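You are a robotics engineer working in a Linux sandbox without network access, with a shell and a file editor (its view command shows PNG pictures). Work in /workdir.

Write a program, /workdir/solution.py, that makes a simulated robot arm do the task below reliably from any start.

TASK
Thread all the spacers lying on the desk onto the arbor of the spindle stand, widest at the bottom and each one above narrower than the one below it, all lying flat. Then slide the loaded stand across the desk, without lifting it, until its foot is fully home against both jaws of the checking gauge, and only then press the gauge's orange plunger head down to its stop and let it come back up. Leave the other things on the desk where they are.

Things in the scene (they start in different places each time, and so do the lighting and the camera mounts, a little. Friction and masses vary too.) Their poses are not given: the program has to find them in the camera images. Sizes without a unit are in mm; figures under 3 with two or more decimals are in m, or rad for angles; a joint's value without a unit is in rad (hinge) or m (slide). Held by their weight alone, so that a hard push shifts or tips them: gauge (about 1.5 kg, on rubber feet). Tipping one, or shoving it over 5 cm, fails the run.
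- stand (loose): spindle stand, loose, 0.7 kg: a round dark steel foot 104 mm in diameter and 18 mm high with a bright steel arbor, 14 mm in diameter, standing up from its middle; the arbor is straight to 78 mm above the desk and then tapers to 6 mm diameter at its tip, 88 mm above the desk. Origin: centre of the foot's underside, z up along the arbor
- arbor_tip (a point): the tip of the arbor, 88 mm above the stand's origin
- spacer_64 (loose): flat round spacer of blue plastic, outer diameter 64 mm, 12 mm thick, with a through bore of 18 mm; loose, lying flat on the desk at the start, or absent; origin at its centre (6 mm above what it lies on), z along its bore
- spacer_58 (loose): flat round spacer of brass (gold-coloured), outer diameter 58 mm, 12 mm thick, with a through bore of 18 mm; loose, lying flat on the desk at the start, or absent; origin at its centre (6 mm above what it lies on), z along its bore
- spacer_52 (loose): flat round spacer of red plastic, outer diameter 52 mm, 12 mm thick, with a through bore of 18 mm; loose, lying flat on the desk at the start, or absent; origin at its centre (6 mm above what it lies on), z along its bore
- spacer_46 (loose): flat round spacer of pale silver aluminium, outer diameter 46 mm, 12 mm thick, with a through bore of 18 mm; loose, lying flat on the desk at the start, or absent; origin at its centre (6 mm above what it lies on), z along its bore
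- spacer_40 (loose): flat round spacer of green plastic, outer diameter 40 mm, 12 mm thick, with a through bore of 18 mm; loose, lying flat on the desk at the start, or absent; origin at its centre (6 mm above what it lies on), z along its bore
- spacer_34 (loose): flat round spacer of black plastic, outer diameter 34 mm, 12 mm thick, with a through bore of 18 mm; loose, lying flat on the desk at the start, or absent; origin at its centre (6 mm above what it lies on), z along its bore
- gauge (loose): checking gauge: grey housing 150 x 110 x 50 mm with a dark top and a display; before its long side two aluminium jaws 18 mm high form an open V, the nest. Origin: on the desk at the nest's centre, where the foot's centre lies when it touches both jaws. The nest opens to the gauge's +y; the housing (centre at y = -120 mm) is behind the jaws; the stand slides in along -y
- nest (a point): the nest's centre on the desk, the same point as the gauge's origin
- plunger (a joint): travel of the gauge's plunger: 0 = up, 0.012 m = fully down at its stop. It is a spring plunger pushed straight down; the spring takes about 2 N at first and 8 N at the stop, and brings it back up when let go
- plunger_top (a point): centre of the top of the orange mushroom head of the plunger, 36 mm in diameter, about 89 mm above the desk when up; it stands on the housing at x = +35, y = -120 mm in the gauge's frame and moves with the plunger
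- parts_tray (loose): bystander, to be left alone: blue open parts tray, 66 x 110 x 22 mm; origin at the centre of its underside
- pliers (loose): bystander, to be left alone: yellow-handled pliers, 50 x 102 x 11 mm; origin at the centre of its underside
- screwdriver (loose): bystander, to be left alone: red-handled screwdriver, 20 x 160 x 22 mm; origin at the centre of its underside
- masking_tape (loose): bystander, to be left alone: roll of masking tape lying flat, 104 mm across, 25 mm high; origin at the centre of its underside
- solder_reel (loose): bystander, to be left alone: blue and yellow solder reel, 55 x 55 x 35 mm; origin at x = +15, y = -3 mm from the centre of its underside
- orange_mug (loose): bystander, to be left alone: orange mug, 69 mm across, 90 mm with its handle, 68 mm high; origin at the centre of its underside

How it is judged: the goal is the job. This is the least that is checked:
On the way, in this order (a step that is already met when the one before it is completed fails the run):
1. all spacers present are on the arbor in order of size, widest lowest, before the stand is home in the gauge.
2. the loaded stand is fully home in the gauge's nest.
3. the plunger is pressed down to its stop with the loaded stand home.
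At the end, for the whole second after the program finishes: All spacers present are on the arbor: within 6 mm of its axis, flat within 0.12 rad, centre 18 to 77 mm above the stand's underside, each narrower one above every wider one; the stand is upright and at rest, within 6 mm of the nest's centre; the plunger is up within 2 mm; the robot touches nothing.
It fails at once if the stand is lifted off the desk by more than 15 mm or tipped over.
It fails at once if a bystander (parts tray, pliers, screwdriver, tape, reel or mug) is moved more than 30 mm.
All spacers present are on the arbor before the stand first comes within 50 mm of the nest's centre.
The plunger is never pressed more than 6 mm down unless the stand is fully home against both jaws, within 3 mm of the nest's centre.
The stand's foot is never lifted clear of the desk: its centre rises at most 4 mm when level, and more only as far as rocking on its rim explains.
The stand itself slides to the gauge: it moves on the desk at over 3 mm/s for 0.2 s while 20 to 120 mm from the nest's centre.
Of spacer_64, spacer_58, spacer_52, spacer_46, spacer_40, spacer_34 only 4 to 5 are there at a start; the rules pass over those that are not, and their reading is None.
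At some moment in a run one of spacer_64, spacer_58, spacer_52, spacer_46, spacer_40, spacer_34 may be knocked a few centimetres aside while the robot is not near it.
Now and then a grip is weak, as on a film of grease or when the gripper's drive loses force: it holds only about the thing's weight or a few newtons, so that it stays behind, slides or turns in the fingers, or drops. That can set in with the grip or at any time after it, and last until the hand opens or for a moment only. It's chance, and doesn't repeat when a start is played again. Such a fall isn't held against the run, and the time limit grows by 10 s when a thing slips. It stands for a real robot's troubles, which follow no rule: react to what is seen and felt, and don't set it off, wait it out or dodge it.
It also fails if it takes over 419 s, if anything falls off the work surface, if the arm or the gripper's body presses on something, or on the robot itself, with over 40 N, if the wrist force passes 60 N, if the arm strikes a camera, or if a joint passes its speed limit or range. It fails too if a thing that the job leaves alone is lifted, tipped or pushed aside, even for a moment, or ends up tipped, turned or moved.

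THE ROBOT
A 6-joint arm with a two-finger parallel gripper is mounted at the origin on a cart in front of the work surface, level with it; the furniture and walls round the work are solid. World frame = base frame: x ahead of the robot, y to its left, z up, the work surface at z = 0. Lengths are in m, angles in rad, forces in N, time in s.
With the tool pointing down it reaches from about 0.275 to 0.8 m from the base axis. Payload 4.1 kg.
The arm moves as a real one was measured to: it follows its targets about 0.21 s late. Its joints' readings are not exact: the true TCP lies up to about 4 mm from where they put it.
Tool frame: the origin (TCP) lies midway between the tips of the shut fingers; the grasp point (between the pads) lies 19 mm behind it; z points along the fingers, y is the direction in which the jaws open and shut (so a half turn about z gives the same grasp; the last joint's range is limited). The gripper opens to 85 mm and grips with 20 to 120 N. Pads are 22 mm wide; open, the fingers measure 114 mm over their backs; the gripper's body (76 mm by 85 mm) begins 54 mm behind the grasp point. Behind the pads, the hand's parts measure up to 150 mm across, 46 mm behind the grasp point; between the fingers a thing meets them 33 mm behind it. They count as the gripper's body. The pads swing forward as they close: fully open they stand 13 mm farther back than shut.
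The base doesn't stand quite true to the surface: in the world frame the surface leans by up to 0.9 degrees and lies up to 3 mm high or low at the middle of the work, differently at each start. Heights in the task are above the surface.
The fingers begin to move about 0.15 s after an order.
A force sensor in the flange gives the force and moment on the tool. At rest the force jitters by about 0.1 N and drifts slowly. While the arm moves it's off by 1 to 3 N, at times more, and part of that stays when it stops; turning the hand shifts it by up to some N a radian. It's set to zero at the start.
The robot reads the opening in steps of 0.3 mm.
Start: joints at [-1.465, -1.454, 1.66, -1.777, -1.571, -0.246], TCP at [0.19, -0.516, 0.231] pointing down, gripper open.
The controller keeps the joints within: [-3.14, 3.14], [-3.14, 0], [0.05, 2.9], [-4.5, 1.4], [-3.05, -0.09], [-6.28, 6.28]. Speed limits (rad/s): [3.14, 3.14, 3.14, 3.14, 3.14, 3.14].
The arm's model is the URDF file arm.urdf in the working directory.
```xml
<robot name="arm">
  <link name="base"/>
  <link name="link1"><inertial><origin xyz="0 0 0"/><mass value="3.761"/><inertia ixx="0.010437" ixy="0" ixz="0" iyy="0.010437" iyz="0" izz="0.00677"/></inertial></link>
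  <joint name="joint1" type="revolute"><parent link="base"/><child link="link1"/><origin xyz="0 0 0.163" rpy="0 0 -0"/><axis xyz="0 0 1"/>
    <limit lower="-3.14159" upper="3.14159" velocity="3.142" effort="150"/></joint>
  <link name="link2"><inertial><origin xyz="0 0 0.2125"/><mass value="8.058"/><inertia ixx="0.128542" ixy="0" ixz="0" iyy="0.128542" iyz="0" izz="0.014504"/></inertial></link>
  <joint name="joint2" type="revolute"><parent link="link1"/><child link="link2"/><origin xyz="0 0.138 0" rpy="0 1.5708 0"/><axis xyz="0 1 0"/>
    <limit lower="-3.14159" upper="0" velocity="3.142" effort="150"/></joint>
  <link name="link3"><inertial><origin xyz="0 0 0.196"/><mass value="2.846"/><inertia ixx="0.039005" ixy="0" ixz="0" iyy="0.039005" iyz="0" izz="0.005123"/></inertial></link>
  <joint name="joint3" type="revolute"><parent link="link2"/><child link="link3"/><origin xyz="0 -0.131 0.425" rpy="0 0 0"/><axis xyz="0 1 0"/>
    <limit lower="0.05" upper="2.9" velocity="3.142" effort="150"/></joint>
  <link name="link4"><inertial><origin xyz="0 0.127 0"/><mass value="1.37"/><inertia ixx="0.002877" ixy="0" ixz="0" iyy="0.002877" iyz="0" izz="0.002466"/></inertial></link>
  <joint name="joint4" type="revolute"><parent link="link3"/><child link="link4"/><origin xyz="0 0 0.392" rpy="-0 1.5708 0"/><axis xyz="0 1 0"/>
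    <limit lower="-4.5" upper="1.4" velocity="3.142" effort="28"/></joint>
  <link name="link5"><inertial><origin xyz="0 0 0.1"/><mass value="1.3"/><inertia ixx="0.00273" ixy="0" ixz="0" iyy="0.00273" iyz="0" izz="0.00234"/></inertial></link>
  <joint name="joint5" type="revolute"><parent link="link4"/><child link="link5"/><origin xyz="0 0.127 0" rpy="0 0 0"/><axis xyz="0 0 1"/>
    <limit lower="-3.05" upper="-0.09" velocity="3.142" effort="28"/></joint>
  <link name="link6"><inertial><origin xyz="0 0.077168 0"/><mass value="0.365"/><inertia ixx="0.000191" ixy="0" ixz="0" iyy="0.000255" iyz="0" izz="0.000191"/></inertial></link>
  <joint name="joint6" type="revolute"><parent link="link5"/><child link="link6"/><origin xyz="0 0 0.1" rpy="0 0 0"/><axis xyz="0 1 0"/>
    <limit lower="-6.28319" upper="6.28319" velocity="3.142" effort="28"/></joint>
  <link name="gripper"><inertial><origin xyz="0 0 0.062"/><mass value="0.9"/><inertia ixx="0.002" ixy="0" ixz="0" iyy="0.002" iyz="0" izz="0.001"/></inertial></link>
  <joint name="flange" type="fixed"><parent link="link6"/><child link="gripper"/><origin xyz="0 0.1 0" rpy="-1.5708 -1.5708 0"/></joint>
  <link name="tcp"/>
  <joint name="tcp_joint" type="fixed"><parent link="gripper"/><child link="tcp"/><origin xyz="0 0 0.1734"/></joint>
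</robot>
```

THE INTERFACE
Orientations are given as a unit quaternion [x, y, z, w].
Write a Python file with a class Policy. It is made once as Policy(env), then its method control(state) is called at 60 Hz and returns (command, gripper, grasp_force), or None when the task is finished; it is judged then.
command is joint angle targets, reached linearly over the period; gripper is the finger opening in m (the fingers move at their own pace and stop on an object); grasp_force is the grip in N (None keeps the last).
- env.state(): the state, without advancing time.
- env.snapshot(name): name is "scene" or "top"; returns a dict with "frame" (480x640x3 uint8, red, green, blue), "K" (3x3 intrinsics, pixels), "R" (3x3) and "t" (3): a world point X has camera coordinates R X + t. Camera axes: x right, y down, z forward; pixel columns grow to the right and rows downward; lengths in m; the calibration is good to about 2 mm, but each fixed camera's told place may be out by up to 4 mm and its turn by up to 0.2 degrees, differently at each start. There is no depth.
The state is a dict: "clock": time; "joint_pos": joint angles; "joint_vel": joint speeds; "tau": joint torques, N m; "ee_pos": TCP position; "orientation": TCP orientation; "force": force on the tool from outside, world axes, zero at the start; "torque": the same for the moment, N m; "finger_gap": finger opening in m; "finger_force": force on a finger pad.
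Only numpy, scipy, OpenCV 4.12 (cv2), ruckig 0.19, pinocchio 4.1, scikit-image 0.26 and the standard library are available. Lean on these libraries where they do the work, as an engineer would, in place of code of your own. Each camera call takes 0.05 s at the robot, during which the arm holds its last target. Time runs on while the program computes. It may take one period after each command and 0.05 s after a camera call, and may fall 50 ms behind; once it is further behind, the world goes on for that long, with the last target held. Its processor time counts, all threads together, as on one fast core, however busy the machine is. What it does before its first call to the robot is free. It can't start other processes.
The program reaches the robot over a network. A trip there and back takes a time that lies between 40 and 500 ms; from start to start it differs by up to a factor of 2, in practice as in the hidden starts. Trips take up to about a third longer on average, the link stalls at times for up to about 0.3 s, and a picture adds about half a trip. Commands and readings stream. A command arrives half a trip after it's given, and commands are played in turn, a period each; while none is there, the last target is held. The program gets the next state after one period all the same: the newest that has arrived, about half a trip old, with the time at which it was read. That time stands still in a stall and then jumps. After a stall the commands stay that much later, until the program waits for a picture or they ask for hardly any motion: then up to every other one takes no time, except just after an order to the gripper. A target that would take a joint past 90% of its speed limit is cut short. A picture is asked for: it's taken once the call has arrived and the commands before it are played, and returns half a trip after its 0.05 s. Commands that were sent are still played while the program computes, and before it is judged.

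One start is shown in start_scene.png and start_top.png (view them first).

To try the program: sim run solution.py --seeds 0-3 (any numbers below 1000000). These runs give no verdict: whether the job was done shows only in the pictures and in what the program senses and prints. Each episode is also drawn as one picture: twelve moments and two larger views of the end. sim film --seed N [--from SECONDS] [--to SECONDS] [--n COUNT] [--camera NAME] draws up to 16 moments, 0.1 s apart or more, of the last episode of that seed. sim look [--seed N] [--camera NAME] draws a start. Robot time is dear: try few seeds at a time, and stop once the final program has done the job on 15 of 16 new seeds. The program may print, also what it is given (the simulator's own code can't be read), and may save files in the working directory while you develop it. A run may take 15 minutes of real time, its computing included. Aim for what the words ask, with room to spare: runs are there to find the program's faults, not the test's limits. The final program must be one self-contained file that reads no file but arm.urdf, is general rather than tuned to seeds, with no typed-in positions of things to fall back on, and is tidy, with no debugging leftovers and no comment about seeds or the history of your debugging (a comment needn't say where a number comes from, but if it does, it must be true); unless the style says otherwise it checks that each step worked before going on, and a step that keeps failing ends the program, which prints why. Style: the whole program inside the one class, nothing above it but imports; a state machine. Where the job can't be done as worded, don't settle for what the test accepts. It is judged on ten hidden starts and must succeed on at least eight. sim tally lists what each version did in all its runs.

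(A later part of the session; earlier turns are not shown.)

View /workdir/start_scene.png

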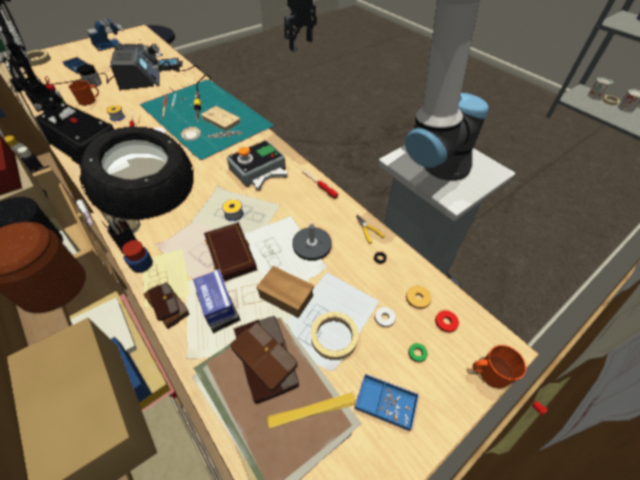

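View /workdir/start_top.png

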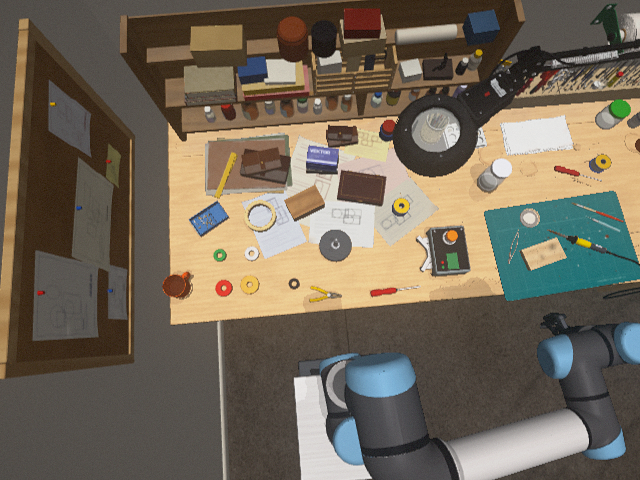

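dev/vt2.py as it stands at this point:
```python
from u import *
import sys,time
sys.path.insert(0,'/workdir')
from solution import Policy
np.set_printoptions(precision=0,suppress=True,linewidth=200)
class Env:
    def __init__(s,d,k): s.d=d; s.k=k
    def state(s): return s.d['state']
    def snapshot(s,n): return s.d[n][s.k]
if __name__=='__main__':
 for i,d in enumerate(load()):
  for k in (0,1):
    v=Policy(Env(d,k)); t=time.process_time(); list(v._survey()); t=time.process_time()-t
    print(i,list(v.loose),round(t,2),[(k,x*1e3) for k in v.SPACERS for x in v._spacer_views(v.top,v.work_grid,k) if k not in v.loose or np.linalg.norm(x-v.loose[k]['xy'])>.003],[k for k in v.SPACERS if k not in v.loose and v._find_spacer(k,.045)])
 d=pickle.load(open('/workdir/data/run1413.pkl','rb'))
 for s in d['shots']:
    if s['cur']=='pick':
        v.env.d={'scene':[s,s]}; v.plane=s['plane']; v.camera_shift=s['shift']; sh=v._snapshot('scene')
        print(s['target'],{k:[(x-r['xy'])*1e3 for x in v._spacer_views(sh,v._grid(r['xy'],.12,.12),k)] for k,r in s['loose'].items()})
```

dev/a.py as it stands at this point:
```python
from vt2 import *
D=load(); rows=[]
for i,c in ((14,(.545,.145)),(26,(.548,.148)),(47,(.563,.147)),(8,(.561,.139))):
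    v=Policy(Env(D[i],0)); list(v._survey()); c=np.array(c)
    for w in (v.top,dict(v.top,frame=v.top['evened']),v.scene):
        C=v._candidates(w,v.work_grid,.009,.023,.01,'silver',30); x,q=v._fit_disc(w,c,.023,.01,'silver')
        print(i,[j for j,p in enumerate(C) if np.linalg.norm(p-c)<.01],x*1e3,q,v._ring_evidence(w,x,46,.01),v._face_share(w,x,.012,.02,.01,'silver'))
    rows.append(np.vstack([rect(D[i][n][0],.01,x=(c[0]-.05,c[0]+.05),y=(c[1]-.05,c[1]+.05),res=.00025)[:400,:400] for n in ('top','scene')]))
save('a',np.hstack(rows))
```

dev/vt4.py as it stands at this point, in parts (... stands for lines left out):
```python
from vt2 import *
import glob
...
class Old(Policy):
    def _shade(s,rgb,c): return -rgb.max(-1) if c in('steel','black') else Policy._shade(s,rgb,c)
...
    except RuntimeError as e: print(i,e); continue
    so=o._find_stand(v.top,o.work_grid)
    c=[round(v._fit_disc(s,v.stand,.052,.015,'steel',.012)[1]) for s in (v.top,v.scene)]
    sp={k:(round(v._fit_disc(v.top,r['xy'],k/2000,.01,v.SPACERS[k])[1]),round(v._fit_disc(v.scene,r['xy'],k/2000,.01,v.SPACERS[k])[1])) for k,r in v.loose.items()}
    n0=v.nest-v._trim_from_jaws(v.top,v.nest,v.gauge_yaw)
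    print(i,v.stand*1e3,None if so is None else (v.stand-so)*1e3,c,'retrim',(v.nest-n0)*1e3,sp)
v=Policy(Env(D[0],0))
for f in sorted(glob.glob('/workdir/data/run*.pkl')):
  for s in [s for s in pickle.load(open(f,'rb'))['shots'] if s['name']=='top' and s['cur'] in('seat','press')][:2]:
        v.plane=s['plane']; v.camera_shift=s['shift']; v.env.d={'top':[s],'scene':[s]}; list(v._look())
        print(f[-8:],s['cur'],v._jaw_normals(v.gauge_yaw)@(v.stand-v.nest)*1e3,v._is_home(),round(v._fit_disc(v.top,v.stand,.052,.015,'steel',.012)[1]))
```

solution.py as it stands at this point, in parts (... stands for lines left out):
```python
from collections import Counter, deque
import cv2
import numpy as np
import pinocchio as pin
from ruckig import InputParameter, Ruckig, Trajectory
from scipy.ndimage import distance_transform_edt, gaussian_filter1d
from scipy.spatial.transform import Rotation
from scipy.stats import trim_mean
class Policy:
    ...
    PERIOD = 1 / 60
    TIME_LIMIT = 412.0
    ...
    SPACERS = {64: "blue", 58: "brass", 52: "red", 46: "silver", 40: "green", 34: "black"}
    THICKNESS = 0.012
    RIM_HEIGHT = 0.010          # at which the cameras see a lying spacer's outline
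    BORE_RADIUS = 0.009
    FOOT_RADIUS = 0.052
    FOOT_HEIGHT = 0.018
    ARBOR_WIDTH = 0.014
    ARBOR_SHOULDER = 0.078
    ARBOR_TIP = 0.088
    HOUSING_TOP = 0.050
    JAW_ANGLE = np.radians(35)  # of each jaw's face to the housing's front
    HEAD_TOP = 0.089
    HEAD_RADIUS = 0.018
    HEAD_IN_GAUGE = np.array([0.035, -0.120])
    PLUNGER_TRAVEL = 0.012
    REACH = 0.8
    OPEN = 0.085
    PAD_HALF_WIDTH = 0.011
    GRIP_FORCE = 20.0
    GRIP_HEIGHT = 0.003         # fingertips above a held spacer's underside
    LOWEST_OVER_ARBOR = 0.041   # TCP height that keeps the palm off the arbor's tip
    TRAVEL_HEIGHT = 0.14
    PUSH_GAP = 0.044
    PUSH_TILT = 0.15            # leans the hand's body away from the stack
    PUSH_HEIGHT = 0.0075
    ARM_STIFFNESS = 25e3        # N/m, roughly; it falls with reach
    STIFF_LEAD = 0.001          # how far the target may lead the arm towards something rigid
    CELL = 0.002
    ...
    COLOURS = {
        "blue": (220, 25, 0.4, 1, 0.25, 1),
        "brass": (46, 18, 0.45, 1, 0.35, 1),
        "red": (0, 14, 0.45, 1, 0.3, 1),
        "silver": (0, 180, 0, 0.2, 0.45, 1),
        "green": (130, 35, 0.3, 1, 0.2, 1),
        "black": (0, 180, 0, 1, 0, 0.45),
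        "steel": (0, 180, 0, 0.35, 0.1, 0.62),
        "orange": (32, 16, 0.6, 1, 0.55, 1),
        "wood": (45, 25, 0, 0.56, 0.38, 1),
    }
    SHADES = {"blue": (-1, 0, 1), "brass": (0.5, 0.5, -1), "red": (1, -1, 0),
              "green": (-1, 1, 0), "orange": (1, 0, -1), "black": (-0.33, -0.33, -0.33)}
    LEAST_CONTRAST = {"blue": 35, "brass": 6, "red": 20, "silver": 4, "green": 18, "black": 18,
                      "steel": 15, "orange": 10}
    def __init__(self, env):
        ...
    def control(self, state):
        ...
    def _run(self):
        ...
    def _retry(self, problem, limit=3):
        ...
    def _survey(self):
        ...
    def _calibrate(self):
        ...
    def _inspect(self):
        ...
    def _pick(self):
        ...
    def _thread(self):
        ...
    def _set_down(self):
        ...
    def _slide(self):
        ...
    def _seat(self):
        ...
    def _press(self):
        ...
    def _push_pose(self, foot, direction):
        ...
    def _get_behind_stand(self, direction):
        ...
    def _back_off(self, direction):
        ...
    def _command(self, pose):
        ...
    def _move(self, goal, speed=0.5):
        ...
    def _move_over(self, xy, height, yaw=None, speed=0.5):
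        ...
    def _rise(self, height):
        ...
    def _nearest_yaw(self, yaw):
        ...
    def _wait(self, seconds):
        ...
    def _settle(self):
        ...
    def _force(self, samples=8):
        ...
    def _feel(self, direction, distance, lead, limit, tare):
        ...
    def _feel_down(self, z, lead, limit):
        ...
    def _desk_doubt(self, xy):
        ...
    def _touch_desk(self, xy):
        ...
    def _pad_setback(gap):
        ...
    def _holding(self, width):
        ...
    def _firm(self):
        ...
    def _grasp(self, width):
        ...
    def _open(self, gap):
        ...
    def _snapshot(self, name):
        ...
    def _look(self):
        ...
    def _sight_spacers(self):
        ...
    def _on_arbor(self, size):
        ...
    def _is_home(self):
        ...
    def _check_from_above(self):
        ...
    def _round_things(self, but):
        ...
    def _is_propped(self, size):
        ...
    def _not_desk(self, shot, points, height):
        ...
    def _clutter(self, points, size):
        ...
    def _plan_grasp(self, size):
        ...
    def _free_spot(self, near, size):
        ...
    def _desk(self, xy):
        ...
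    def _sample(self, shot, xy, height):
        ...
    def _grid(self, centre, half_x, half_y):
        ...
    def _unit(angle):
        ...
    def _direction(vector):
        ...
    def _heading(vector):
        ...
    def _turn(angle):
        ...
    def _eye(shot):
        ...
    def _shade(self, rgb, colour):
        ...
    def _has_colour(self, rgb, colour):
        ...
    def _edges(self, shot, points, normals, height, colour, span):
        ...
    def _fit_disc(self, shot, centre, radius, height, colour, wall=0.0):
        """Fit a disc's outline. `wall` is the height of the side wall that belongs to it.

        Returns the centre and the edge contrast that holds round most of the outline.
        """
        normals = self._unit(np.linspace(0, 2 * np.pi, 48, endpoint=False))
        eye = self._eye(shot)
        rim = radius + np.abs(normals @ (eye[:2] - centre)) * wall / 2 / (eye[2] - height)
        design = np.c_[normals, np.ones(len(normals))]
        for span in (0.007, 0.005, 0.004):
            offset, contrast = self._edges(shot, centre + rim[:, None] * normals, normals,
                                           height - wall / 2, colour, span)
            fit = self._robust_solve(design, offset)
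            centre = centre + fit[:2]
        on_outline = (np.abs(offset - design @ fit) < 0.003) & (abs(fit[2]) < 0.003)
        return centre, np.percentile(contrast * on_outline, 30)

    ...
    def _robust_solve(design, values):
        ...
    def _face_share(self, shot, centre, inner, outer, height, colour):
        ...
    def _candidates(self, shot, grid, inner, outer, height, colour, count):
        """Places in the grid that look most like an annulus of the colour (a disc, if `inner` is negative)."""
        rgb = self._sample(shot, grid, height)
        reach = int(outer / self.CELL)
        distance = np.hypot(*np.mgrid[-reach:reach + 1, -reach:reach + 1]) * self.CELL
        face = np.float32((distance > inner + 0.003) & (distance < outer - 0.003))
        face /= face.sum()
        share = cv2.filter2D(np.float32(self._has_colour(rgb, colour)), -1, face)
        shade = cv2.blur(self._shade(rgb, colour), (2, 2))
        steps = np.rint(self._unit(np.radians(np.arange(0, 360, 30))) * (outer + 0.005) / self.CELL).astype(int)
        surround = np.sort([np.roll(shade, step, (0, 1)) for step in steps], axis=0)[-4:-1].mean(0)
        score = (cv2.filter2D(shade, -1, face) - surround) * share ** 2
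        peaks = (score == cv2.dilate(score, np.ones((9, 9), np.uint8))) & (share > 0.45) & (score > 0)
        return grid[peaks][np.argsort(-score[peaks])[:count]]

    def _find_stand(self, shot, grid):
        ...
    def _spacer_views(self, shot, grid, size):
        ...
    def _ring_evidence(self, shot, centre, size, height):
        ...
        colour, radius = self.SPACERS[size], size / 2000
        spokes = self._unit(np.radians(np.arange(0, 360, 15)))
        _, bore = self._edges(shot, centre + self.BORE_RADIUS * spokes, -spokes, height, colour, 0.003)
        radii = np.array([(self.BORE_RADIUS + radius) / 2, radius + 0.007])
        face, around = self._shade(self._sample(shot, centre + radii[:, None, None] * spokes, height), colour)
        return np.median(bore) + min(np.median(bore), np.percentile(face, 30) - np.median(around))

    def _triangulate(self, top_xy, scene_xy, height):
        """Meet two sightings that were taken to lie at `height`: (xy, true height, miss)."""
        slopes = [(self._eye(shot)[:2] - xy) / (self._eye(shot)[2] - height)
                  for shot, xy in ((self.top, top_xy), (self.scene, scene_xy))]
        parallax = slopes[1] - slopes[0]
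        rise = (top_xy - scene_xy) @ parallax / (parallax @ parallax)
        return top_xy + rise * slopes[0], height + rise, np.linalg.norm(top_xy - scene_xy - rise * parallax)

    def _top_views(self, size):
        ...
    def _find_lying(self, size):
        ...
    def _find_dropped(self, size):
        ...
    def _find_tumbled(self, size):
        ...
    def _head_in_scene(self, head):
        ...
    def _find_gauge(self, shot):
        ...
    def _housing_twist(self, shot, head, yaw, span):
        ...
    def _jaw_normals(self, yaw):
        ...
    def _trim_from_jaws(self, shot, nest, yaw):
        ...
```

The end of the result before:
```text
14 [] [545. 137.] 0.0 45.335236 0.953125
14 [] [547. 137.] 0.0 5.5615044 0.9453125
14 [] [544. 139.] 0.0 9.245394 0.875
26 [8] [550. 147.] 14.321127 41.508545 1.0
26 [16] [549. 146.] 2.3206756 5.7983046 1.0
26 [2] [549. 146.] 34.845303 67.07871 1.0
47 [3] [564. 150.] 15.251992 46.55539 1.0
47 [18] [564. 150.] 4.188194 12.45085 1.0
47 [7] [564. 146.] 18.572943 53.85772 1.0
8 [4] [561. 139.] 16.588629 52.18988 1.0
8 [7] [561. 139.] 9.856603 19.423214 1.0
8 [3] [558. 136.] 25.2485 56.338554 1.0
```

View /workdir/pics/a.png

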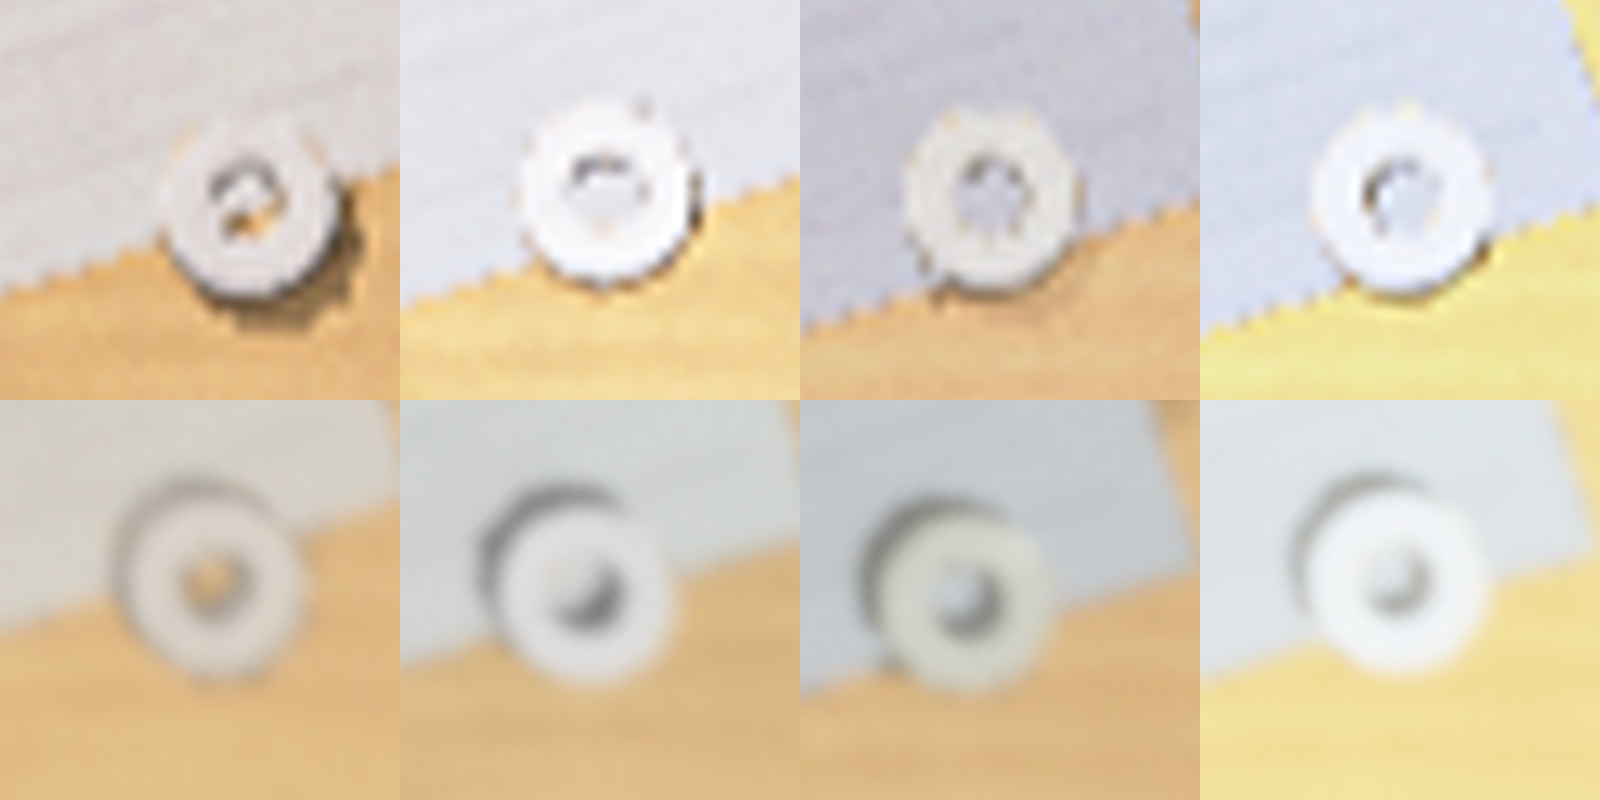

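```bash
cd /workdir; python3 - <<'E'
exec(open('dev/ed.py').read())
rep('''            fit = self._robust_solve(design, offset)
''','''            # Spokes without an edge have little say; where many lack one, the known radius takes over.
            trust = np.clip(contrast / max(0.3 * np.percentile(contrast, 80), 1), 0.05, 1)
            fit = self._robust_solve(np.vstack([design * trust[:, None], [0, 0, 1.5]]), np.r_[offset * trust, 0])
''')
rep('''    def _triangulate(''','''    def _bore_spots(self, shot, size):
        """Map of how much darker the bore gets than the darkest of the face, for a pale spacer at each place."""
        rgb = cv2.GaussianBlur(self._sample(shot, self.work_grid, self.RIM_HEIGHT), (0, 0), 0.7)
        shade = self._shade(rgb, "silver")
        face = self._annulus(self.BORE_RADIUS + 0.0045, size / 2000 - 0.005)
        pale = cv2.erode(np.uint8(self._has_colour(rgb, "silver")), face)
        return (cv2.erode(shade, face) - cv2.erode(shade, self._annulus(-1, self.BORE_RADIUS))) * pale

    def _annulus(self, inner, outer):
        reach = int(outer / self.CELL)
        distance = np.hypot(*np.mgrid[-reach:reach + 1, -reach:reach + 1]) * self.CELL
        return np.uint8((distance > inner) & (distance < outer))

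    def _triangulate(''')
between('''        reach = int(outer / self.CELL)
        distance = np.hypot(*np.mgrid[-reach:reach + 1, -reach:reach + 1]) * self.CELL
        face = np.float32(''','''        face /= face.sum()''','''        face = np.float32(self._annulus(inner + 0.003, outer - 0.003))
''')
done()
E
cat > dev/a.py <<'E'
from vt2 import *
import glob
def stat(v,tag):
    a,b=v._bore_spots(v.top,46),v._bore_spots(v.scene,46); b=cv2.dilate(b,v._annulus(-1,.009))
    m=np.minimum(a,b); pk=(m==cv2.dilate(m,np.ones((15,15),'u1')))&(m>3)
    out={}
    for p,x,y in zip(v.work_grid[pk],a[pk],b[pk]): out[tuple((p*50).round())]=((p*1e3).round().astype(int).tolist(),round(x),round(y))
    s=v._find_lying(46)
    if out or s: print(tag,None if s is None else s['xy']*1e3,list(out.values()))
D=load()
for i,d in enumerate(D):
    v=Policy(Env(d,0)); list(v._survey()); stat(v,i)
    if i in (14,26):
        m=v._bore_spots(v.top,46); w=np.linalg.norm(v.work_grid-[.547,.143],axis=-1)<.02; p=v.work_grid[w][m[w].argmax()]
        print('    fit',p*1e3,v._fit_disc(v.top,p,.023,.01,'silver')[0]*1e3)
for f in sorted(glob.glob('/workdir/data/run*.pkl')):
    S=[s for s in pickle.load(open(f,'rb'))['shots'] if s['cur'] in('inspect',)]
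    for a,b in list(zip(S[::2],S[1::2]))[::3]:
        v.env.d={'scene':[a],'top':[b]}; v.plane=b['plane']; v.camera_shift=b['shift']; list(v._look()); stat(v,f[-8:])
E
python3 dev/a.py
```

```text
0 [539. 139.] [([544, 140], 84, 79), ([568, 146], 5, 14), ([588, -172], 5, 5), ([628, -92], 15, 9), ([628, -88], 10, 9), ([636, -92], 9, 9), ([636, -90], 9, 9), ([638, -46], 19, 17), ([638, -52], 17, 17), ([666, -52], 12, 11), ([666, -48], 12, 11), ([668, 158], 3, 3), ([672, 158], 3, 3), ([694, -252], 5, 3), ([748, 0], 7, 4), ([750, 0], 9, 4)]
1 [442. 267.] [([446, 266], 122, 97), ([442, 270], 151, 97), ([582, -172], 8, 6), ([616, -34], 9, 4), ([624, -92], 12, 9), ([624, -88], 12, 9), ([642, -46], 20, 18), ([642, -76], 9, 5), ([668, -52], 13, 11), ([668, -48], 13, 11), ([748, -12], 6, 6), ([748, 0], 7, 6), ([750, 2], 7, 6), ([798, -144], 6, 4)]
2 [437. 259.] [([438, 260], 94, 87), ([580, -178], 6, 5), ([610, -40], 3, 6), ([628, -92], 16, 9), ([628, -90], 9, 9), ([636, -94], 10, 9), ([630, -90], 9, 9), ([636, -52], 20, 18), ([636, -50], 20, 18), ([666, -54], 13, 10), ([662, -50], 11, 10), ([746, -12], 6, 4), ([798, -152], 5, 4), ([798, -148], 5, 4)]
3 None [([608, -32], 7, 6), ([608, -30], 7, 6), ([628, 164], 3, 3), ([622, 170], 3, 3), ([628, -92], 17, 9), ([628, -84], 13, 9), ([628, -42], 19, 17), ([632, -92], 15, 9), ([632, -84], 11, 9), ([634, -40], 21, 17), ([634, 160], 4, 3), ([662, -44], 12, 8)]
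4 [543. 362.] [([546, 364], 104, 99), ([574, -172], 7, 5), ([578, -170], 6, 5), ([616, -92], 10, 9), ([616, -88], 10, 9), ([628, 158], 6, 4), ([626, -46], 18, 17), ([632, -44], 18, 17), ([630, 156], 8, 4), ([660, -50], 15, 11), ([660, -52], 19, 11), ([740, 2], 4, 4), ([754, -4], 4, 4), ([788, -144], 7, 5), ([796, -140], 8, 5)]
5 None [([576, -172], 8, 7), ([600, -172], 6, 5), ([600, -170], 5, 5), ([608, -34], 6, 6), ([610, -32], 6, 6), ([618, -92], 10, 9), ([618, -88], 10, 9), ([628, 160], 4, 3), ([634, 156], 4, 3), ([634, -46], 20, 20), ([664, -52], 10, 9), ([662, -50], 10, 9), ([688, -258], 5, 5), ([688, -250], 6, 5), ([692, -254], 6, 5), ([744, 0], 7, 4), ([742, -12], 7, 4), ([754, -6], 5, 4), ([798, -142], 5, 5)]
6 [541. 368.] [([544, 368], 103, 88), ([544, 370], 93, 88), ([588, -174], 6, 5), ([636, -92], 13, 10), ([636, -90], 11, 10), ([646, -54], 4, 14), ([668, -54], 11, 11), ([748, 0], 8, 5), ([748, -12], 8, 5)]
7 [557. 373.] [([560, 372], 119, 115), ([580, -172], 6, 5), ([582, -170], 5, 5), ([604, -172], 6, 4), ([604, -170], 6, 4), ([612, -36], 5, 6), ([630, -92], 10, 9), ([630, -90], 10, 9), ([638, -50], 19, 18), ([668, -52], 14, 11), ([668, -48], 11, 11), ([748, 2], 7, 3), ([750, 2], 6, 3), ([798, -146], 5, 5)]
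8 [561. 139.] [([566, 140], 61, 52), ([588, -174], 6, 6), ([586, -170], 6, 6), ([596, 144], 3, 7), ([618, -92], 14, 10), ([618, -90], 14, 10), ([636, -52], 13, 17), ([664, -52], 18, 13), ([662, -50], 18, 13), ([688, 162], 5, 4), ([684, -242], 11, 3), ([694, 168], 4, 4), ([744, -12], 10, 5), ([746, 0], 6, 5), ([798, -144], 6, 5)]
9 None [([576, -172], 5, 5), ([606, -34], 5, 5), ([628, -92], 16, 8), ([628, -90], 15, 8), ([628, -46], 15, 15), ([628, -52], 18, 15), ([630, -92], 12, 8), ([630, -90], 9, 8), ([632, -52], 19, 15), ([632, -46], 19, 15), ([660, -52], 12, 8), ([658, -48], 8, 8), ([704, -234], 9, 5), ([740, 0], 6, 4), ([738, -12], 7, 4)]
10 None [([588, -172], 7, 6), ([588, -170], 8, 6), ([608, -174], 5, 4), ([592, -170], 6, 6), ([628, 166], 5, 3), ([640, -92], 14, 7), ([640, -88], 8, 7), ([638, 158], 6, 3), ([642, -44], 24, 19), ([668, -52], 14, 8), ([668, -46], 10, 8), ([670, -52], 17, 8), ([670, -48], 10, 8), ([686, -264], 5, 4), ([696, -250], 11, 4), ([698, -260], 5, 4), ([748, 0], 6, 4), ([762, -4], 6, 4)]
11 None [([578, -168], 6, 5), ([578, -172], 6, 5), ([612, -34], 6, 4), ([622, -88], 10, 9), ([622, -92], 10, 9), ([640, -44], 17, 16), ([666, -52], 12, 10), ([666, -50], 12, 10)]
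12 [456. 163.] [([456, 164], 94, 106), ([588, -172], 7, 5), ([592, -174], 6, 5), ([618, -34], 6, 5), ([628, -92], 12, 9), ([628, -90], 9, 9), ([630, -92], 9, 9), ([630, -90], 9, 9), ([642, -52], 18, 19), ([668, -52], 17, 11), ([668, -48], 13, 11), ([672, -52], 13, 11), ([670, -50], 13, 11), ([688, -264], 5, 3), ([696, -258], 6, 3), ([748, -12], 12, 4), ([748, -2], 9, 4), ([752, -12], 12, 4), ([754, 0], 6, 4)]
13 [549. 254.] [([548, 254], 84, 74), ([552, 254], 79, 74), ([584, -174], 4, 4), ([628, -92], 11, 8), ([628, -90], 9, 8), ([632, -92], 9, 8), ([630, -90], 9, 8), ([636, -52], 19, 17), ([664, -52], 13, 10), ([662, -50], 13, 10)]
14 None [([548, 136], 74, 60), ([570, 150], 6, 5), ([584, -176], 4, 3), ([622, -96], 8, 8), ([628, 150], 6, 3), ([630, -56], 13, 13), ([630, 150], 6, 3), ([658, -52], 6, 9), ([658, -48], 6, 9)]
    fit [546. 134.] [543. 133.]
15 None [([588, -172], 7, 5), ([590, -172], 6, 5), ([628, -92], 11, 10), ([628, -90], 11, 10), ([628, 162], 6, 5), ([636, 156], 6, 5), ([642, -52], 13, 19), ([642, -46], 13, 19), ([668, -52], 10, 11), ([668, -48], 10, 11), ([688, -258], 4, 4), ([696, -260], 4, 4), ([748, -2], 5, 6), ([766, -4], 4, 5)]
16 None [([576, -168], 6, 5), ([596, -158], 4, 3), ([608, -32], 4, 5), ([628, -92], 12, 8), ([628, -84], 9, 8), ([634, -92], 11, 8), ([634, -86], 11, 8), ([636, -42], 18, 17), ([662, -44], 7, 9), ([666, -26], 4, 3)]
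17 [434. 250.] [([434, 250], 96, 96), ([580, -168], 6, 5), ([606, -156], 3, 3), ([608, -32], 13, 4), ([612, -32], 9, 4), ([612, -28], 13, 4), ([636, -92], 11, 9), ([636, -88], 11, 9), ([638, -42], 17, 16), ([666, -48], 12, 10)]
18 [440. 250.] [([442, 248], 111, 87), ([442, 250], 116, 87), ([628, -92], 10, 8), ([628, -90], 10, 8), ([632, -92], 10, 8), ([632, -90], 10, 8), ([640, -46], 15, 17), ([666, -50], 12, 8)]
19 [435. 141.] [([438, 142], 43, 35), ([582, -166], 5, 5), ([606, -168], 4, 3), ([612, -32], 5, 4), ([628, -84], 11, 10), ([636, -84], 14, 10), ([636, -40], 16, 18), ([668, 166], 5, 3), ([666, -44], 13, 13), ([670, 166], 4, 3), ([748, 6], 3, 3), ([798, -138], 5, 4)]
20 None [([586, -172], 6, 5), ([584, -170], 7, 5), ([624, -92], 10, 10), ([624, -90], 10, 10), ([636, -52], 20, 18), ([636, -46], 19, 18), ([664, -54], 13, 12), ([682, -264], 3, 3), ([690, -258], 4, 3), ([744, -12], 9, 5), ([744, 0], 8, 5), ([798, -144], 6, 5)]
21 [562. 375.] [([566, 376], 101, 97), ([588, -172], 7, 6), ([594, -172], 7, 6), ([620, -36], 7, 5), ([628, -92], 13, 8), ([628, -90], 9, 8), ([644, -52], 21, 18), ([644, -48], 21, 18), ([642, -92], 14, 8), ([668, -52], 9, 8), ([668, -50], 9, 8), ([674, -54], 13, 8), ([670, -50], 15, 8), ([748, -12], 7, 4), ([748, -6], 7, 4), ([764, -12], 4, 4), ([764, -8], 4, 4)]
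22 [453. 358.] [([452, 358], 87, 118), ([578, -172], 6, 5), ([596, -184], 4, 3), ([596, -162], 4, 4), ([610, -36], 4, 6), ([628, 160], 5, 3), ([628, -100], 9, 11), ([630, -92], 9, 11), ([630, -90], 9, 11), ([630, -46], 13, 19), ([632, 158], 4, 3), ([666, -52], 9, 8), ([664, -48], 10, 8), ([742, 0], 4, 4)]
23 [440. 250.] [([442, 248], 90, 83), ([442, 252], 83, 83), ([586, -172], 6, 4), ([586, -170], 5, 4), ([618, -32], 6, 4), ([620, -30], 6, 4), ([628, -92], 14, 8), ([628, -88], 14, 8), ([644, -92], 9, 8), ([644, -90], 9, 8), ([644, -44], 18, 16), ([674, -52], 11, 9), ([674, -50], 10, 9), ([748, -2], 6, 4), ([754, 2], 7, 4)]
24 [451. 149.] [([448, 148], 97, 75), ([448, 152], 84, 75), ([454, 148], 100, 75), ([456, 150], 85, 75), ([580, -172], 5, 5), ([602, -172], 6, 3), ([602, -170], 5, 3), ([628, -92], 12, 8), ([628, -90], 10, 8), ([632, -92], 9, 8), ([632, -90], 9, 8), ([632, -46], 16, 16), ([664, -52], 12, 8), ([662, -50], 10, 8), ([744, -12], 8, 5), ([744, 0], 7, 5)]
25 None [([584, -166], 6, 5), ([626, -92], 9, 9), ([626, -84], 9, 9), ([640, -38], 20, 17), ([668, -40], 8, 8), ([668, 168], 4, 3), ([682, 168], 5, 3), ([682, 170], 5, 3), ([698, -254], 4, 3), ([748, 8], 8, 4), ([750, 8], 5, 4), ([798, -140], 5, 4)]
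26 None [([550, 146], 60, 72), ([582, -174], 5, 5), ([628, -92], 9, 8), ([618, -90], 12, 8), ([628, -52], 19, 17), ([628, -50], 19, 17), ([632, -52], 19, 17), ([632, -48], 19, 17), ([662, -52], 11, 8), ([662, -50], 9, 8), ([744, 0], 4, 3), ([796, -144], 4, 4)]
    fit [550. 146.] [549. 147.]
27 [561. 365.] [([560, 366], 112, 123), ([574, -176], 6, 5), ([598, -162], 5, 3), ([628, -92], 13, 9), ([628, 156], 7, 3), ([628, 148], 4, 3), ([630, -92], 13, 9), ([630, 148], 4, 3), ([634, 154], 6, 3), ([636, -58], 13, 12), ([662, -52], 11, 7), ([660, -50], 11, 7), ([744, -2], 6, 4), ([760, -12], 6, 4), ([760, -10], 6, 4), ([798, -146], 5, 5), ([794, -152], 6, 5)]
28 None [([586, -172], 6, 5), ([628, -92], 20, 9), ([628, -86], 12, 9), ([632, -92], 16, 9), ([632, -88], 14, 9), ([636, -46], 21, 19), ([664, -52], 18, 10), ([664, -50], 12, 10), ([686, -252], 13, 7), ([688, -244], 8, 7), ([690, -240], 8, 7), ([798, -144], 5, 4)]
29 [452. 159.] [([448, 160], 93, 90), ([456, 160], 108, 90), ([580, -172], 5, 4), ([580, -170], 4, 4), ([612, -34], 6, 4), ([628, -92], 9, 9), ([628, -86], 9, 9), ([636, -92], 13, 9), ([636, -90], 13, 9), ([638, -44], 17, 15), ([666, -52], 20, 9), ([666, -50], 14, 9), ([798, -144], 6, 4)]
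30 [445. 357.] [([446, 358], 105, 97), ([574, -172], 6, 5), ([592, -184], 4, 3), ([604, -156], 5, 3), ([622, -92], 11, 10), ([622, -88], 11, 10), ([626, -46], 15, 18), ([662, -50], 10, 8), ([742, 2], 6, 3), ([752, -4], 4, 3), ([798, -138], 5, 4)]
31 [543. 258.] [([546, 258], 107, 106), ([572, -172], 7, 5), ([574, -170], 7, 5), ([598, -170], 4, 4), ([606, -34], 7, 6), ([628, -92], 16, 9), ([628, -86], 12, 9), ([628, -42], 18, 18), ([632, -92], 9, 9), ([632, -88], 9, 9), ([632, -42], 18, 18), ([660, -46], 15, 10), ([682, -258], 4, 4), ([684, 166], 4, 4), ([688, -250], 4, 4), ([690, -252], 4, 4), ([692, -226], 4, 4), ([742, 4], 6, 5), ([754, -2], 5, 5), ([798, -138], 6, 5)]
32 [429. 359.] [([428, 360], 110, 107), ([430, 360], 112, 107), ([578, -172], 9, 5), ([586, -170], 7, 5), ([624, -92], 12, 9), ([624, -88], 12, 9), ([636, -44], 20, 18), ([664, -52], 17, 8), ([664, -48], 9, 8), ([694, -254], 4, 3), ([744, 2], 9, 4), ([756, -2], 6, 4), ([798, -136], 5, 4)]
33 [429. 385.] [([430, 386], 112, 123), ([584, -172], 7, 6), ([584, -170], 9, 6), ([608, -36], 7, 6), ([616, -92], 14, 10), ([616, -90], 14, 10), ([628, 160], 5, 3), ([632, -92], 8, 10), ([632, -90], 8, 10), ([632, -50], 17, 19), ([662, -52], 7, 12), ([662, -48], 7, 12), ([762, -4], 6, 4), ([760, -12], 7, 4), ([798, -142], 7, 5)]
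34 [450. 261.] [([452, 262], 106, 117), ([582, -178], 4, 6), ([598, -192], 4, 4), ([598, -190], 4, 4), ([620, -206], 7, 5), ([614, -212], 12, 5), ([628, -94], 12, 9), ([636, -94], 14, 9), ([640, -52], 17, 20), ([668, -58], 12, 12), ([684, 160], 4, 3), ([748, -4], 8, 5), ([764, -16], 5, 6)]
35 None [([586, -176], 5, 4), ([612, -42], 5, 4), ([628, -96], 11, 8), ([636, -94], 11, 8), ([640, -52], 19, 16), ([640, -50], 19, 16), ([666, -54], 11, 10), ([764, -18], 5, 4)]
36 None [([578, -176], 5, 5), ([608, -38], 6, 5), ([628, -92], 15, 8), ([632, -92], 12, 8), ([636, -52], 16, 16), ([636, -48], 16, 16), ([664, -52], 14, 9), ([664, -48], 9, 9), ([744, -12], 8, 4), ([746, 0], 4, 4)]
37 [457. 167.] [([458, 168], 95, 92), ([580, -172], 9, 4), ([588, -170], 5, 4), ([612, -34], 6, 5), ([628, -92], 9, 9), ([628, -86], 9, 9), ([638, -92], 12, 9), ([638, -90], 12, 9), ([640, -44], 21, 16), ([668, -52], 13, 8), ([668, -50], 10, 8), ([688, 166], 4, 3), ([698, 168], 4, 3), ([698, 172], 4, 3), ([708, -232], 12, 4), ([708, -230], 6, 4), ([714, -234], 5, 4), ([710, -230], 5, 4), ([748, 2], 10, 4), ([766, -4], 3, 3), ([766, -12], 4, 3), ([798, -140], 4, 4)]
38 [560. 277.] [([564, 276], 107, 102), ([588, -166], 5, 5), ([612, -32], 4, 5), ([628, -92], 9, 9), ([628, -86], 9, 9), ([636, -92], 11, 9), ([636, -86], 11, 9), ([638, -42], 17, 16), ([666, -42], 14, 9), ([666, -52], 11, 9), ([668, 166], 6, 3), ([670, 168], 4, 3), ([688, -252], 7, 6), ([688, -244], 9, 6), ([690, -252], 7, 6), ([692, -248], 11, 6), ([744, 2], 6, 4), ([768, 0], 5, 4), ([764, -12], 7, 4), ([798, -140], 4, 3)]
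39 None [([572, -178], 5, 6), ([594, -172], 5, 4), ([594, -168], 5, 4), ([628, -94], 9, 9), ([630, -94], 9, 9), ([632, -52], 23, 18), ([632, -50], 23, 18), ([660, -54], 9, 12), ([740, -12], 9, 4), ([742, -4], 9, 4), ([758, -12], 5, 4), ([760, -10], 5, 4), ([796, -146], 5, 3)]
40 [436. 149.] [([436, 150], 111, 108), ([574, -172], 8, 6), ([574, -170], 6, 6), ([598, -170], 4, 4), ([598, -172], 4, 4), ([628, -92], 13, 10), ([628, -90], 11, 10), ([632, -46], 19, 18), ([660, -52], 19, 10), ([660, -48], 10, 10), ([788, -142], 5, 4), ([796, -140], 5, 4)]
41 None [([584, -174], 5, 5), ([626, -94], 9, 9), ([634, -52], 18, 17), ([634, -50], 18, 17), ([664, -56], 12, 10)]
42 [440. 262.] [([442, 264], 104, 102), ([582, -172], 6, 5), ([588, -168], 7, 5), ([628, -92], 12, 9), ([628, -88], 12, 9), ([636, -92], 20, 9), ([636, -88], 20, 9), ([640, -52], 14, 14), ([668, -48], 9, 9), ([680, -262], 3, 3), ([742, 0], 5, 4), ([764, -2], 8, 5), ([764, -12], 6, 5), ([798, -142], 5, 4)]
43 [433. 251.] [([428, 252], 89, 75), ([436, 248], 88, 75), ([436, 254], 110, 75), ([578, -172], 6, 5), ([602, -174], 4, 3), ([628, -92], 17, 9), ([628, -90], 13, 9), ([634, -92], 15, 9), ([634, -90], 9, 9), ([636, -52], 20, 18), ([636, -48], 18, 18), ([664, -52], 12, 9), ([688, -254], 3, 4), ([690, -256], 3, 4), ([692, -226], 9, 4), ([692, -232], 6, 4), ([796, -152], 7, 4), ([798, -144], 5, 4)]
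44 [547. 264.] [([548, 268], 94, 90), ([550, 266], 101, 90), ([576, -174], 5, 5), ([602, -176], 4, 3), ([608, -36], 6, 5), ([610, -36], 5, 5), ([618, -92], 11, 9), ([618, -90], 11, 9), ([628, 156], 3, 3), ([634, -52], 16, 17), ([662, -52], 8, 10), ([662, -48], 8, 10), ([682, 160], 5, 3), ([744, 0], 7, 4), ([798, -144], 6, 5)]
45 None [([628, -92], 14, 8), ([628, -90], 9, 8), ([630, -92], 10, 8), ([642, -52], 9, 13), ([662, -52], 9, 9), ([660, -50], 10, 9)]
46 None [([584, -178], 5, 4), ([628, -96], 10, 8), ([666, -56], 12, 10), ([748, -12], 4, 3), ([748, -4], 4, 3), ([760, -12], 6, 3)]
47 [564. 150.] [([564, 148], 43, 41), ([564, 150], 43, 41), ([582, -172], 5, 5), ([600, -182], 5, 4), ([628, -92], 16, 9), ([628, -86], 13, 9), ([638, -92], 9, 9), ([638, -88], 9, 9), ([640, -44], 17, 16), ([668, -52], 11, 8), ([668, -44], 9, 8), ([670, -52], 13, 8), ([670, -46], 9, 8), ([746, -2], 6, 3), ([768, -12], 6, 4), ([768, -2], 4, 4), ([770, -4], 4, 4)]
48 [446. 264.] [([446, 266], 101, 100), ([586, -172], 5, 5), ([608, -36], 8, 5), ([628, -46], 22, 17), ([628, 158], 7, 3), ([622, -92], 10, 10), ([636, -52], 19, 17), ([636, -44], 19, 17), ([634, 156], 5, 3), ([664, -52], 14, 8), ([664, -48], 8, 8), ([744, 2], 6, 4), ([742, -12], 8, 4), ([798, -146], 6, 5)]
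49 [553. 258.] [([558, 258], 90, 84), ([580, -176], 5, 5), ([614, -46], 9, 6), ([622, -92], 11, 8), ([622, -90], 10, 8), ([628, 160], 5, 3), ([634, 154], 3, 3), ([638, -92], 8, 8), ([640, -52], 19, 17), ([640, -48], 18, 17), ([668, -54], 12, 11), ([748, 0], 7, 3), ([764, -12], 4, 3), ([764, -8], 3, 3), ([798, -146], 6, 4)]
50 [446. 276.] [([446, 276], 100, 100), ([580, -166], 6, 5), ([606, -32], 8, 5), ([606, -30], 8, 5), ([628, -92], 15, 9), ([628, -84], 13, 9), ([630, -92], 14, 9), ([630, -84], 12, 9), ([632, -42], 18, 19), ([648, 186], 17, 7), ([656, 180], 9, 7), ([660, -44], 12, 10), ([742, 6], 5, 4), ([754, 0], 5, 4), ([798, -138], 5, 5)]
51 None [([578, -176], 4, 6), ([602, -176], 4, 4), ([624, -94], 9, 9), ([636, -58], 12, 14), ([664, -54], 13, 11), ([678, 206], 6, 3), ([692, -258], 10, 6), ([744, -12], 6, 6), ([744, -4], 6, 6), ([794, -150], 6, 5)]
1413.pkl [537. 137.] [([542, 140], 81, 78), ([568, 140], 6, 11), ([580, -174], 5, 5), ([628, -92], 12, 9), ([628, -90], 10, 9), ([634, -92], 10, 9), ([632, -90], 10, 9), ([638, -48], 19, 17), ([638, -52], 19, 17), ([666, -50], 8, 8), ([748, 0], 5, 4)]
1413.pkl [537. 137.] [([540, 140], 92, 81), ([566, 148], 7, 16), ([586, -174], 5, 5), ([606, -174], 4, 3), ([628, -92], 15, 10), ([628, -90], 12, 10), ([634, -92], 13, 10), ([634, -90], 11, 10), ([638, -48], 18, 17), ([664, -50], 11, 9), ([666, -52], 12, 9), ([668, 156], 4, 4), ([670, 154], 4, 4), ([748, 0], 4, 4)]
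1413.pkl [537. 137.] [([540, 140], 92, 81), ([566, 148], 6, 15), ([588, -172], 6, 5), ([628, -92], 13, 9), ([634, -92], 13, 9), ([634, -90], 10, 9), ([638, -46], 17, 16), ([666, -50], 9, 10), ([668, 156], 4, 3), ([670, 154], 5, 3), ([748, -2], 6, 4)]
1522.pkl None [([614, -34], 8, 6), ([636, -92], 13, 9), ([634, -90], 10, 9), ([638, -48], 21, 18), ([668, -54], 9, 8), ([664, -50], 10, 8)]
1522.pkl None [([614, -34], 8, 5), ([636, -92], 12, 9), ([634, -90], 9, 9), ([638, -52], 20, 16), ([638, -48], 18, 16), ([668, -54], 11, 9), ([664, -50], 11, 9)]
1522.pkl None [([614, -34], 6, 5), ([636, -92], 13, 9), ([634, -90], 11, 9), ([638, -48], 18, 17), ([668, -54], 11, 9), ([664, -50], 11, 9)]
1653.pkl None [([614, -34], 9, 5), ([636, -92], 12, 9), ([634, -90], 10, 9), ([638, -48], 19, 17), ([662, -50], 11, 9)]
1653.pkl None [([612, -38], 8, 4), ([636, -92], 13, 9), ([634, -90], 9, 9), ([640, -46], 16, 16), ([668, -54], 11, 8), ([664, -50], 11, 8)]
1737.pkl [440. 265.] [([444, 266], 116, 96), ([580, -174], 5, 5), ([602, -166], 4, 4), ([606, -174], 4, 4), ([614, -42], 8, 5), ([620, -92], 16, 9), ([636, -92], 8, 9), ([638, -52], 23, 17), ([638, -48], 18, 17), ([668, -54], 11, 11), ([666, -50], 12, 11), ([746, -12], 8, 5), ([748, 0], 8, 5), ([798, -148], 7, 4)]
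1737.pkl [439. 264.] [([444, 264], 105, 96), ([582, -174], 6, 5), ([614, -40], 8, 5), ([622, -92], 10, 8), ([622, -90], 10, 8), ([636, -92], 10, 8), ([640, -48], 17, 17), ([666, -52], 10, 12), ([688, -258], 4, 3), ([692, -262], 4, 3), ([748, 0], 7, 5), ([746, -12], 8, 5), ([798, -146], 6, 4)]
1738.pkl [438. 261.] [([440, 260], 88, 86), ([580, -176], 5, 5), ([628, -92], 18, 9), ([634, -92], 15, 9), ([634, -90], 12, 9), ([638, -52], 18, 17), ([638, -46], 18, 17), ([666, -52], 13, 9), ([664, -50], 13, 9), ([748, 0], 5, 4), ([764, -12], 3, 3), ([798, -146], 5, 4)]
1738.pkl None [([580, -174], 5, 5), ([610, -40], 3, 5), ([628, -92], 21, 8), ([628, -90], 16, 8), ([634, -92], 14, 8), ([634, -90], 13, 8), ([636, -48], 21, 17), ([636, -52], 21, 17), ([666, -50], 9, 9), ([666, -52], 13, 9), ([694, -260], 3, 3), ([746, 0], 6, 4), ([796, -150], 4, 4)]
1740.pkl [549. 359.] [([548, 362], 104, 96), ([552, 362], 99, 96), ([582, -172], 6, 5), ([612, -36], 7, 5), ([620, -92], 13, 6), ([628, -76], 8, 6), ([628, 160], 5, 4), ([630, -76], 6, 6), ([636, 154], 4, 4), ([636, -94], 5, 9), ([638, -46], 20, 17), ([662, -48], 10, 9), ([746, 0], 6, 4)]
1740.pkl [549. 358.] [([548, 362], 104, 97), ([554, 360], 103, 97), ([582, -172], 6, 5), ([612, -38], 6, 6), ([620, -92], 13, 7), ([620, -90], 8, 7), ([628, 160], 4, 3), ([636, 154], 4, 3), ([638, -46], 17, 17), ([668, -54], 8, 7), ([664, -50], 15, 7), ([746, 0], 7, 4), ([760, -6], 5, 4)]
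1740.pkl None [([582, -172], 7, 6), ([612, -36], 8, 6), ([622, -92], 7, 9), ([622, -90], 7, 9), ([638, -46], 19, 17), ([662, -50], 13, 8), ([746, 0], 4, 4), ([754, 10], 4, 4)]
1855.pkl None [([586, -174], 8, 6), ([614, -34], 7, 6), ([634, -92], 11, 9), ([640, -50], 21, 19), ([640, -52], 21, 19), ([666, -54], 12, 11), ([686, -264], 4, 4), ([746, -2], 8, 4), ([754, 10], 4, 4)]
1855.pkl None [([586, -172], 5, 6), ([606, -172], 6, 4), ([604, -170], 5, 4), ([610, -38], 9, 6), ([634, -92], 11, 10), ([638, -48], 22, 19), ([666, -54], 14, 9), ([684, 160], 3, 3), ([686, -264], 4, 3), ([696, -258], 4, 3), ([746, -2], 9, 4), ([746, -12], 6, 4), ([760, -12], 7, 4), ([760, -4], 4, 4)]
1855.pkl None [([586, -174], 8, 8), ([606, -172], 7, 6), ([610, -38], 7, 6), ([634, -92], 10, 9), ([638, -48], 21, 19), ([666, -54], 11, 9), ([666, 154], 4, 3), ([684, 160], 3, 3), ([696, -258], 4, 3), ([746, -2], 6, 4), ([746, -12], 5, 4), ([760, -10], 4, 4), ([760, -12], 4, 4)]
1856.pkl [542. 367.] [([544, 368], 105, 87), ([544, 370], 92, 87), ([588, -174], 7, 5), ([636, -92], 15, 9), ([636, -90], 12, 9), ([646, -54], 4, 14), ([668, -52], 7, 8), ([688, -254], 5, 4), ([696, -252], 6, 4), ([748, 0], 6, 5)]
1856.pkl [541. 367.] [([544, 368], 96, 86), ([542, 370], 92, 86), ([588, -174], 8, 5), ([590, -176], 5, 5), ([636, -92], 13, 10), ([636, -90], 11, 10), ([648, -52], 6, 14), ([648, -48], 6, 14), ([668, -52], 8, 9), ([688, -254], 4, 3), ([698, -254], 4, 3), ([748, 0], 6, 5), ([762, -4], 5, 5)]
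1856.pkl [541. 367.] [([544, 368], 95, 86), ([542, 370], 88, 86), ([588, -174], 9, 5), ([590, -174], 8, 5), ([636, -92], 14, 9), ([636, -90], 10, 9), ([648, -52], 5, 15), ([648, -46], 5, 15), ([668, -52], 8, 9), ([748, 0], 6, 5), ([762, -4], 5, 5)]
1860.pkl [556. 370.] [([556, 368], 122, 113), ([558, 370], 122, 113), ([582, -174], 6, 5), ([604, -176], 5, 3), ([628, -92], 15, 9), ([628, -90], 10, 9), ([634, -92], 11, 9), ([634, -90], 10, 9), ([638, -48], 18, 18), ([638, -52], 18, 18), ([666, -48], 12, 11), ([666, -52], 18, 11), ([748, 0], 4, 4), ([748, -12], 4, 4), ([798, -146], 5, 4)]
1860.pkl [507. 344.] [([508, 346], 126, 115), ([580, -172], 6, 5), ([604, -176], 5, 3), ([628, -92], 13, 9), ([622, -90], 11, 9), ([632, -92], 11, 9), ([636, -52], 18, 18), ([636, -48], 18, 18), ([666, -50], 14, 13), ([666, -52], 17, 13), ([744, -2], 4, 4), ([798, -146], 6, 5)]
1860.pkl [524.  93.] [([524, 94], 113, 104), ([588, -174], 5, 5), ([604, -172], 4, 3), ([628, -92], 14, 9), ([622, -90], 12, 9), ([634, -92], 11, 9), ([636, -52], 19, 18), ([636, -48], 19, 18), ([666, -50], 12, 12), ([666, -52], 16, 12), ([748, -2], 4, 4), ([798, -146], 7, 4)]
2028.pkl None [([586, -172], 7, 6), ([610, -38], 7, 6), ([634, -94], 9, 9), ([638, -48], 25, 20), ([638, -52], 26, 20), ([666, -54], 12, 11), ([688, -252], 4, 4), ([696, -258], 4, 4), ([746, -2], 8, 4), ([746, -12], 8, 4), ([760, -12], 6, 4), ([760, -10], 5, 4)]
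2028.pkl None [([588, -174], 9, 7), ([610, -38], 9, 7), ([634, -92], 10, 10), ([638, -48], 23, 19), ([666, -54], 13, 10), ([686, -264], 6, 4), ([684, 160], 4, 3), ([696, -258], 5, 4), ([746, -2], 6, 4), ([756, -12], 5, 4), ([760, -6], 5, 4)]
2028.pkl None [([582, -174], 8, 7), ([610, -38], 9, 6), ([634, -92], 11, 10), ([640, -50], 19, 18), ([640, -52], 19, 18), ([666, -56], 12, 10), ([684, 160], 6, 3), ([746, -2], 9, 4), ([746, -12], 5, 4), ([760, -12], 6, 4), ([760, -4], 4, 4)]
2029.pkl [542. 367.] [([546, 368], 89, 87), ([544, 370], 94, 87), ([588, -174], 7, 5), ([590, -174], 5, 5), ([628, -92], 17, 10), ([628, -90], 13, 10), ([628, 160], 5, 3), ([636, -92], 14, 10), ([636, -90], 11, 10), ([634, 154], 3, 3), ([648, -52], 5, 15), ([648, -50], 5, 15), ([668, -52], 7, 8), ([688, -254], 5, 3), ([698, -254], 5, 3), ([748, 0], 6, 4), ([748, -12], 7, 4)]
2029.pkl [541. 367.] [([544, 368], 97, 86), ([542, 370], 93, 86), ([588, -174], 8, 5), ([606, -172], 4, 3), ([636, -92], 13, 9), ([636, -90], 10, 9), ([648, -52], 6, 14), ([648, -50], 6, 14), ([668, -52], 8, 8), ([748, 0], 8, 4), ([748, -12], 9, 4), ([762, -4], 5, 4)]
2029.pkl [ 504. -107.] [([506, -106], 95, 82), ([588, -174], 6, 5), ([606, -172], 4, 3), ([636, -92], 12, 9), ([636, -90], 9, 9), ([648, -52], 7, 14), ([648, -46], 7, 14), ([668, -52], 8, 9), ([698, -254], 4, 3), ([748, 0], 9, 4), ([750, 0], 5, 4)]
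2029.pkl None [([588, -174], 7, 5), ([606, -172], 3, 3), ([636, -92], 13, 9), ([636, -90], 11, 9), ([648, -52], 6, 14), ([648, -46], 6, 14), ([668, -52], 7, 8), ([748, 0], 4, 4), ([748, -12], 7, 4)]
2297.pkl [564. 267.] [([568, 268], 105, 92), ([566, 270], 111, 92), ([588, -174], 6, 5), ([624, -92], 10, 8), ([624, -88], 10, 8), ([644, -52], 10, 14), ([646, -48], 10, 14), ([668, -52], 13, 6), ([668, -50], 9, 6), ([694, -268], 3, 3), ([748, 0], 5, 4)]
2297.pkl [564. 267.] [([568, 268], 104, 93), ([566, 270], 111, 93), ([588, -172], 5, 5), ([624, -182], 4, 3), ([624, -92], 11, 8), ([624, -88], 9, 8), ([644, -52], 11, 13), ([646, -50], 11, 13), ([668, -52], 11, 6), ([668, -50], 8, 6), ([698, -264], 5, 4), ([748, 0], 6, 4)]
2297.pkl None [([588, -172], 6, 6), ([626, -92], 10, 8), ([626, -88], 9, 8), ([638, -92], 11, 8), ([638, -90], 8, 8), ([642, -54], 9, 12), ([668, -52], 13, 7), ([668, -48], 8, 7), ([698, -264], 5, 4), ([748, 0], 7, 4)]
2386.pkl [564. 267.] [([568, 268], 110, 92), ([568, 270], 98, 92), ([582, -172], 7, 6), ([622, -92], 18, 8), ([622, -88], 8, 8), ([638, -92], 9, 8), ([644, -52], 11, 14), ([646, -48], 11, 14), ([668, -52], 11, 6), ([668, -50], 9, 6), ([748, 0], 5, 4), ([760, -6], 5, 4)]
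2386.pkl None [([588, -172], 6, 5), ([626, -92], 8, 7), ([626, -90], 8, 7), ([644, -52], 11, 13), ([646, -50], 11, 13), ([668, -52], 12, 7), ([668, -50], 8, 7), ([698, -264], 4, 4), ([748, 0], 5, 4)]
2638.pkl [447. 214.] [([448, 214], 94, 97), ([584, -174], 6, 6), ([620, -202], 7, 6), ([628, 160], 4, 3), ([634, 154], 5, 3), ([634, -92], 10, 9), ([636, -52], 14, 19), ([666, -52], 12, 12), ([664, -50], 12, 12), ([764, -18], 6, 5), ([798, -150], 4, 4)]
2664.pkl None [([582, -174], 6, 5), ([608, -172], 4, 3), ([606, -170], 4, 3), ([628, -92], 9, 9), ([636, -92], 10, 9), ([640, -46], 19, 17), ([640, -52], 19, 17), ([666, -52], 12, 10), ([696, -260], 3, 3), ([748, 0], 8, 5)]
2664.pkl None [([582, -174], 6, 6), ([628, -92], 10, 9), ([638, -92], 10, 9), ([634, -48], 18, 18), ([638, -52], 19, 18), ([668, -52], 11, 10), ([666, -50], 12, 10), ([748, -12], 7, 5), ([748, -2], 8, 5)]
```

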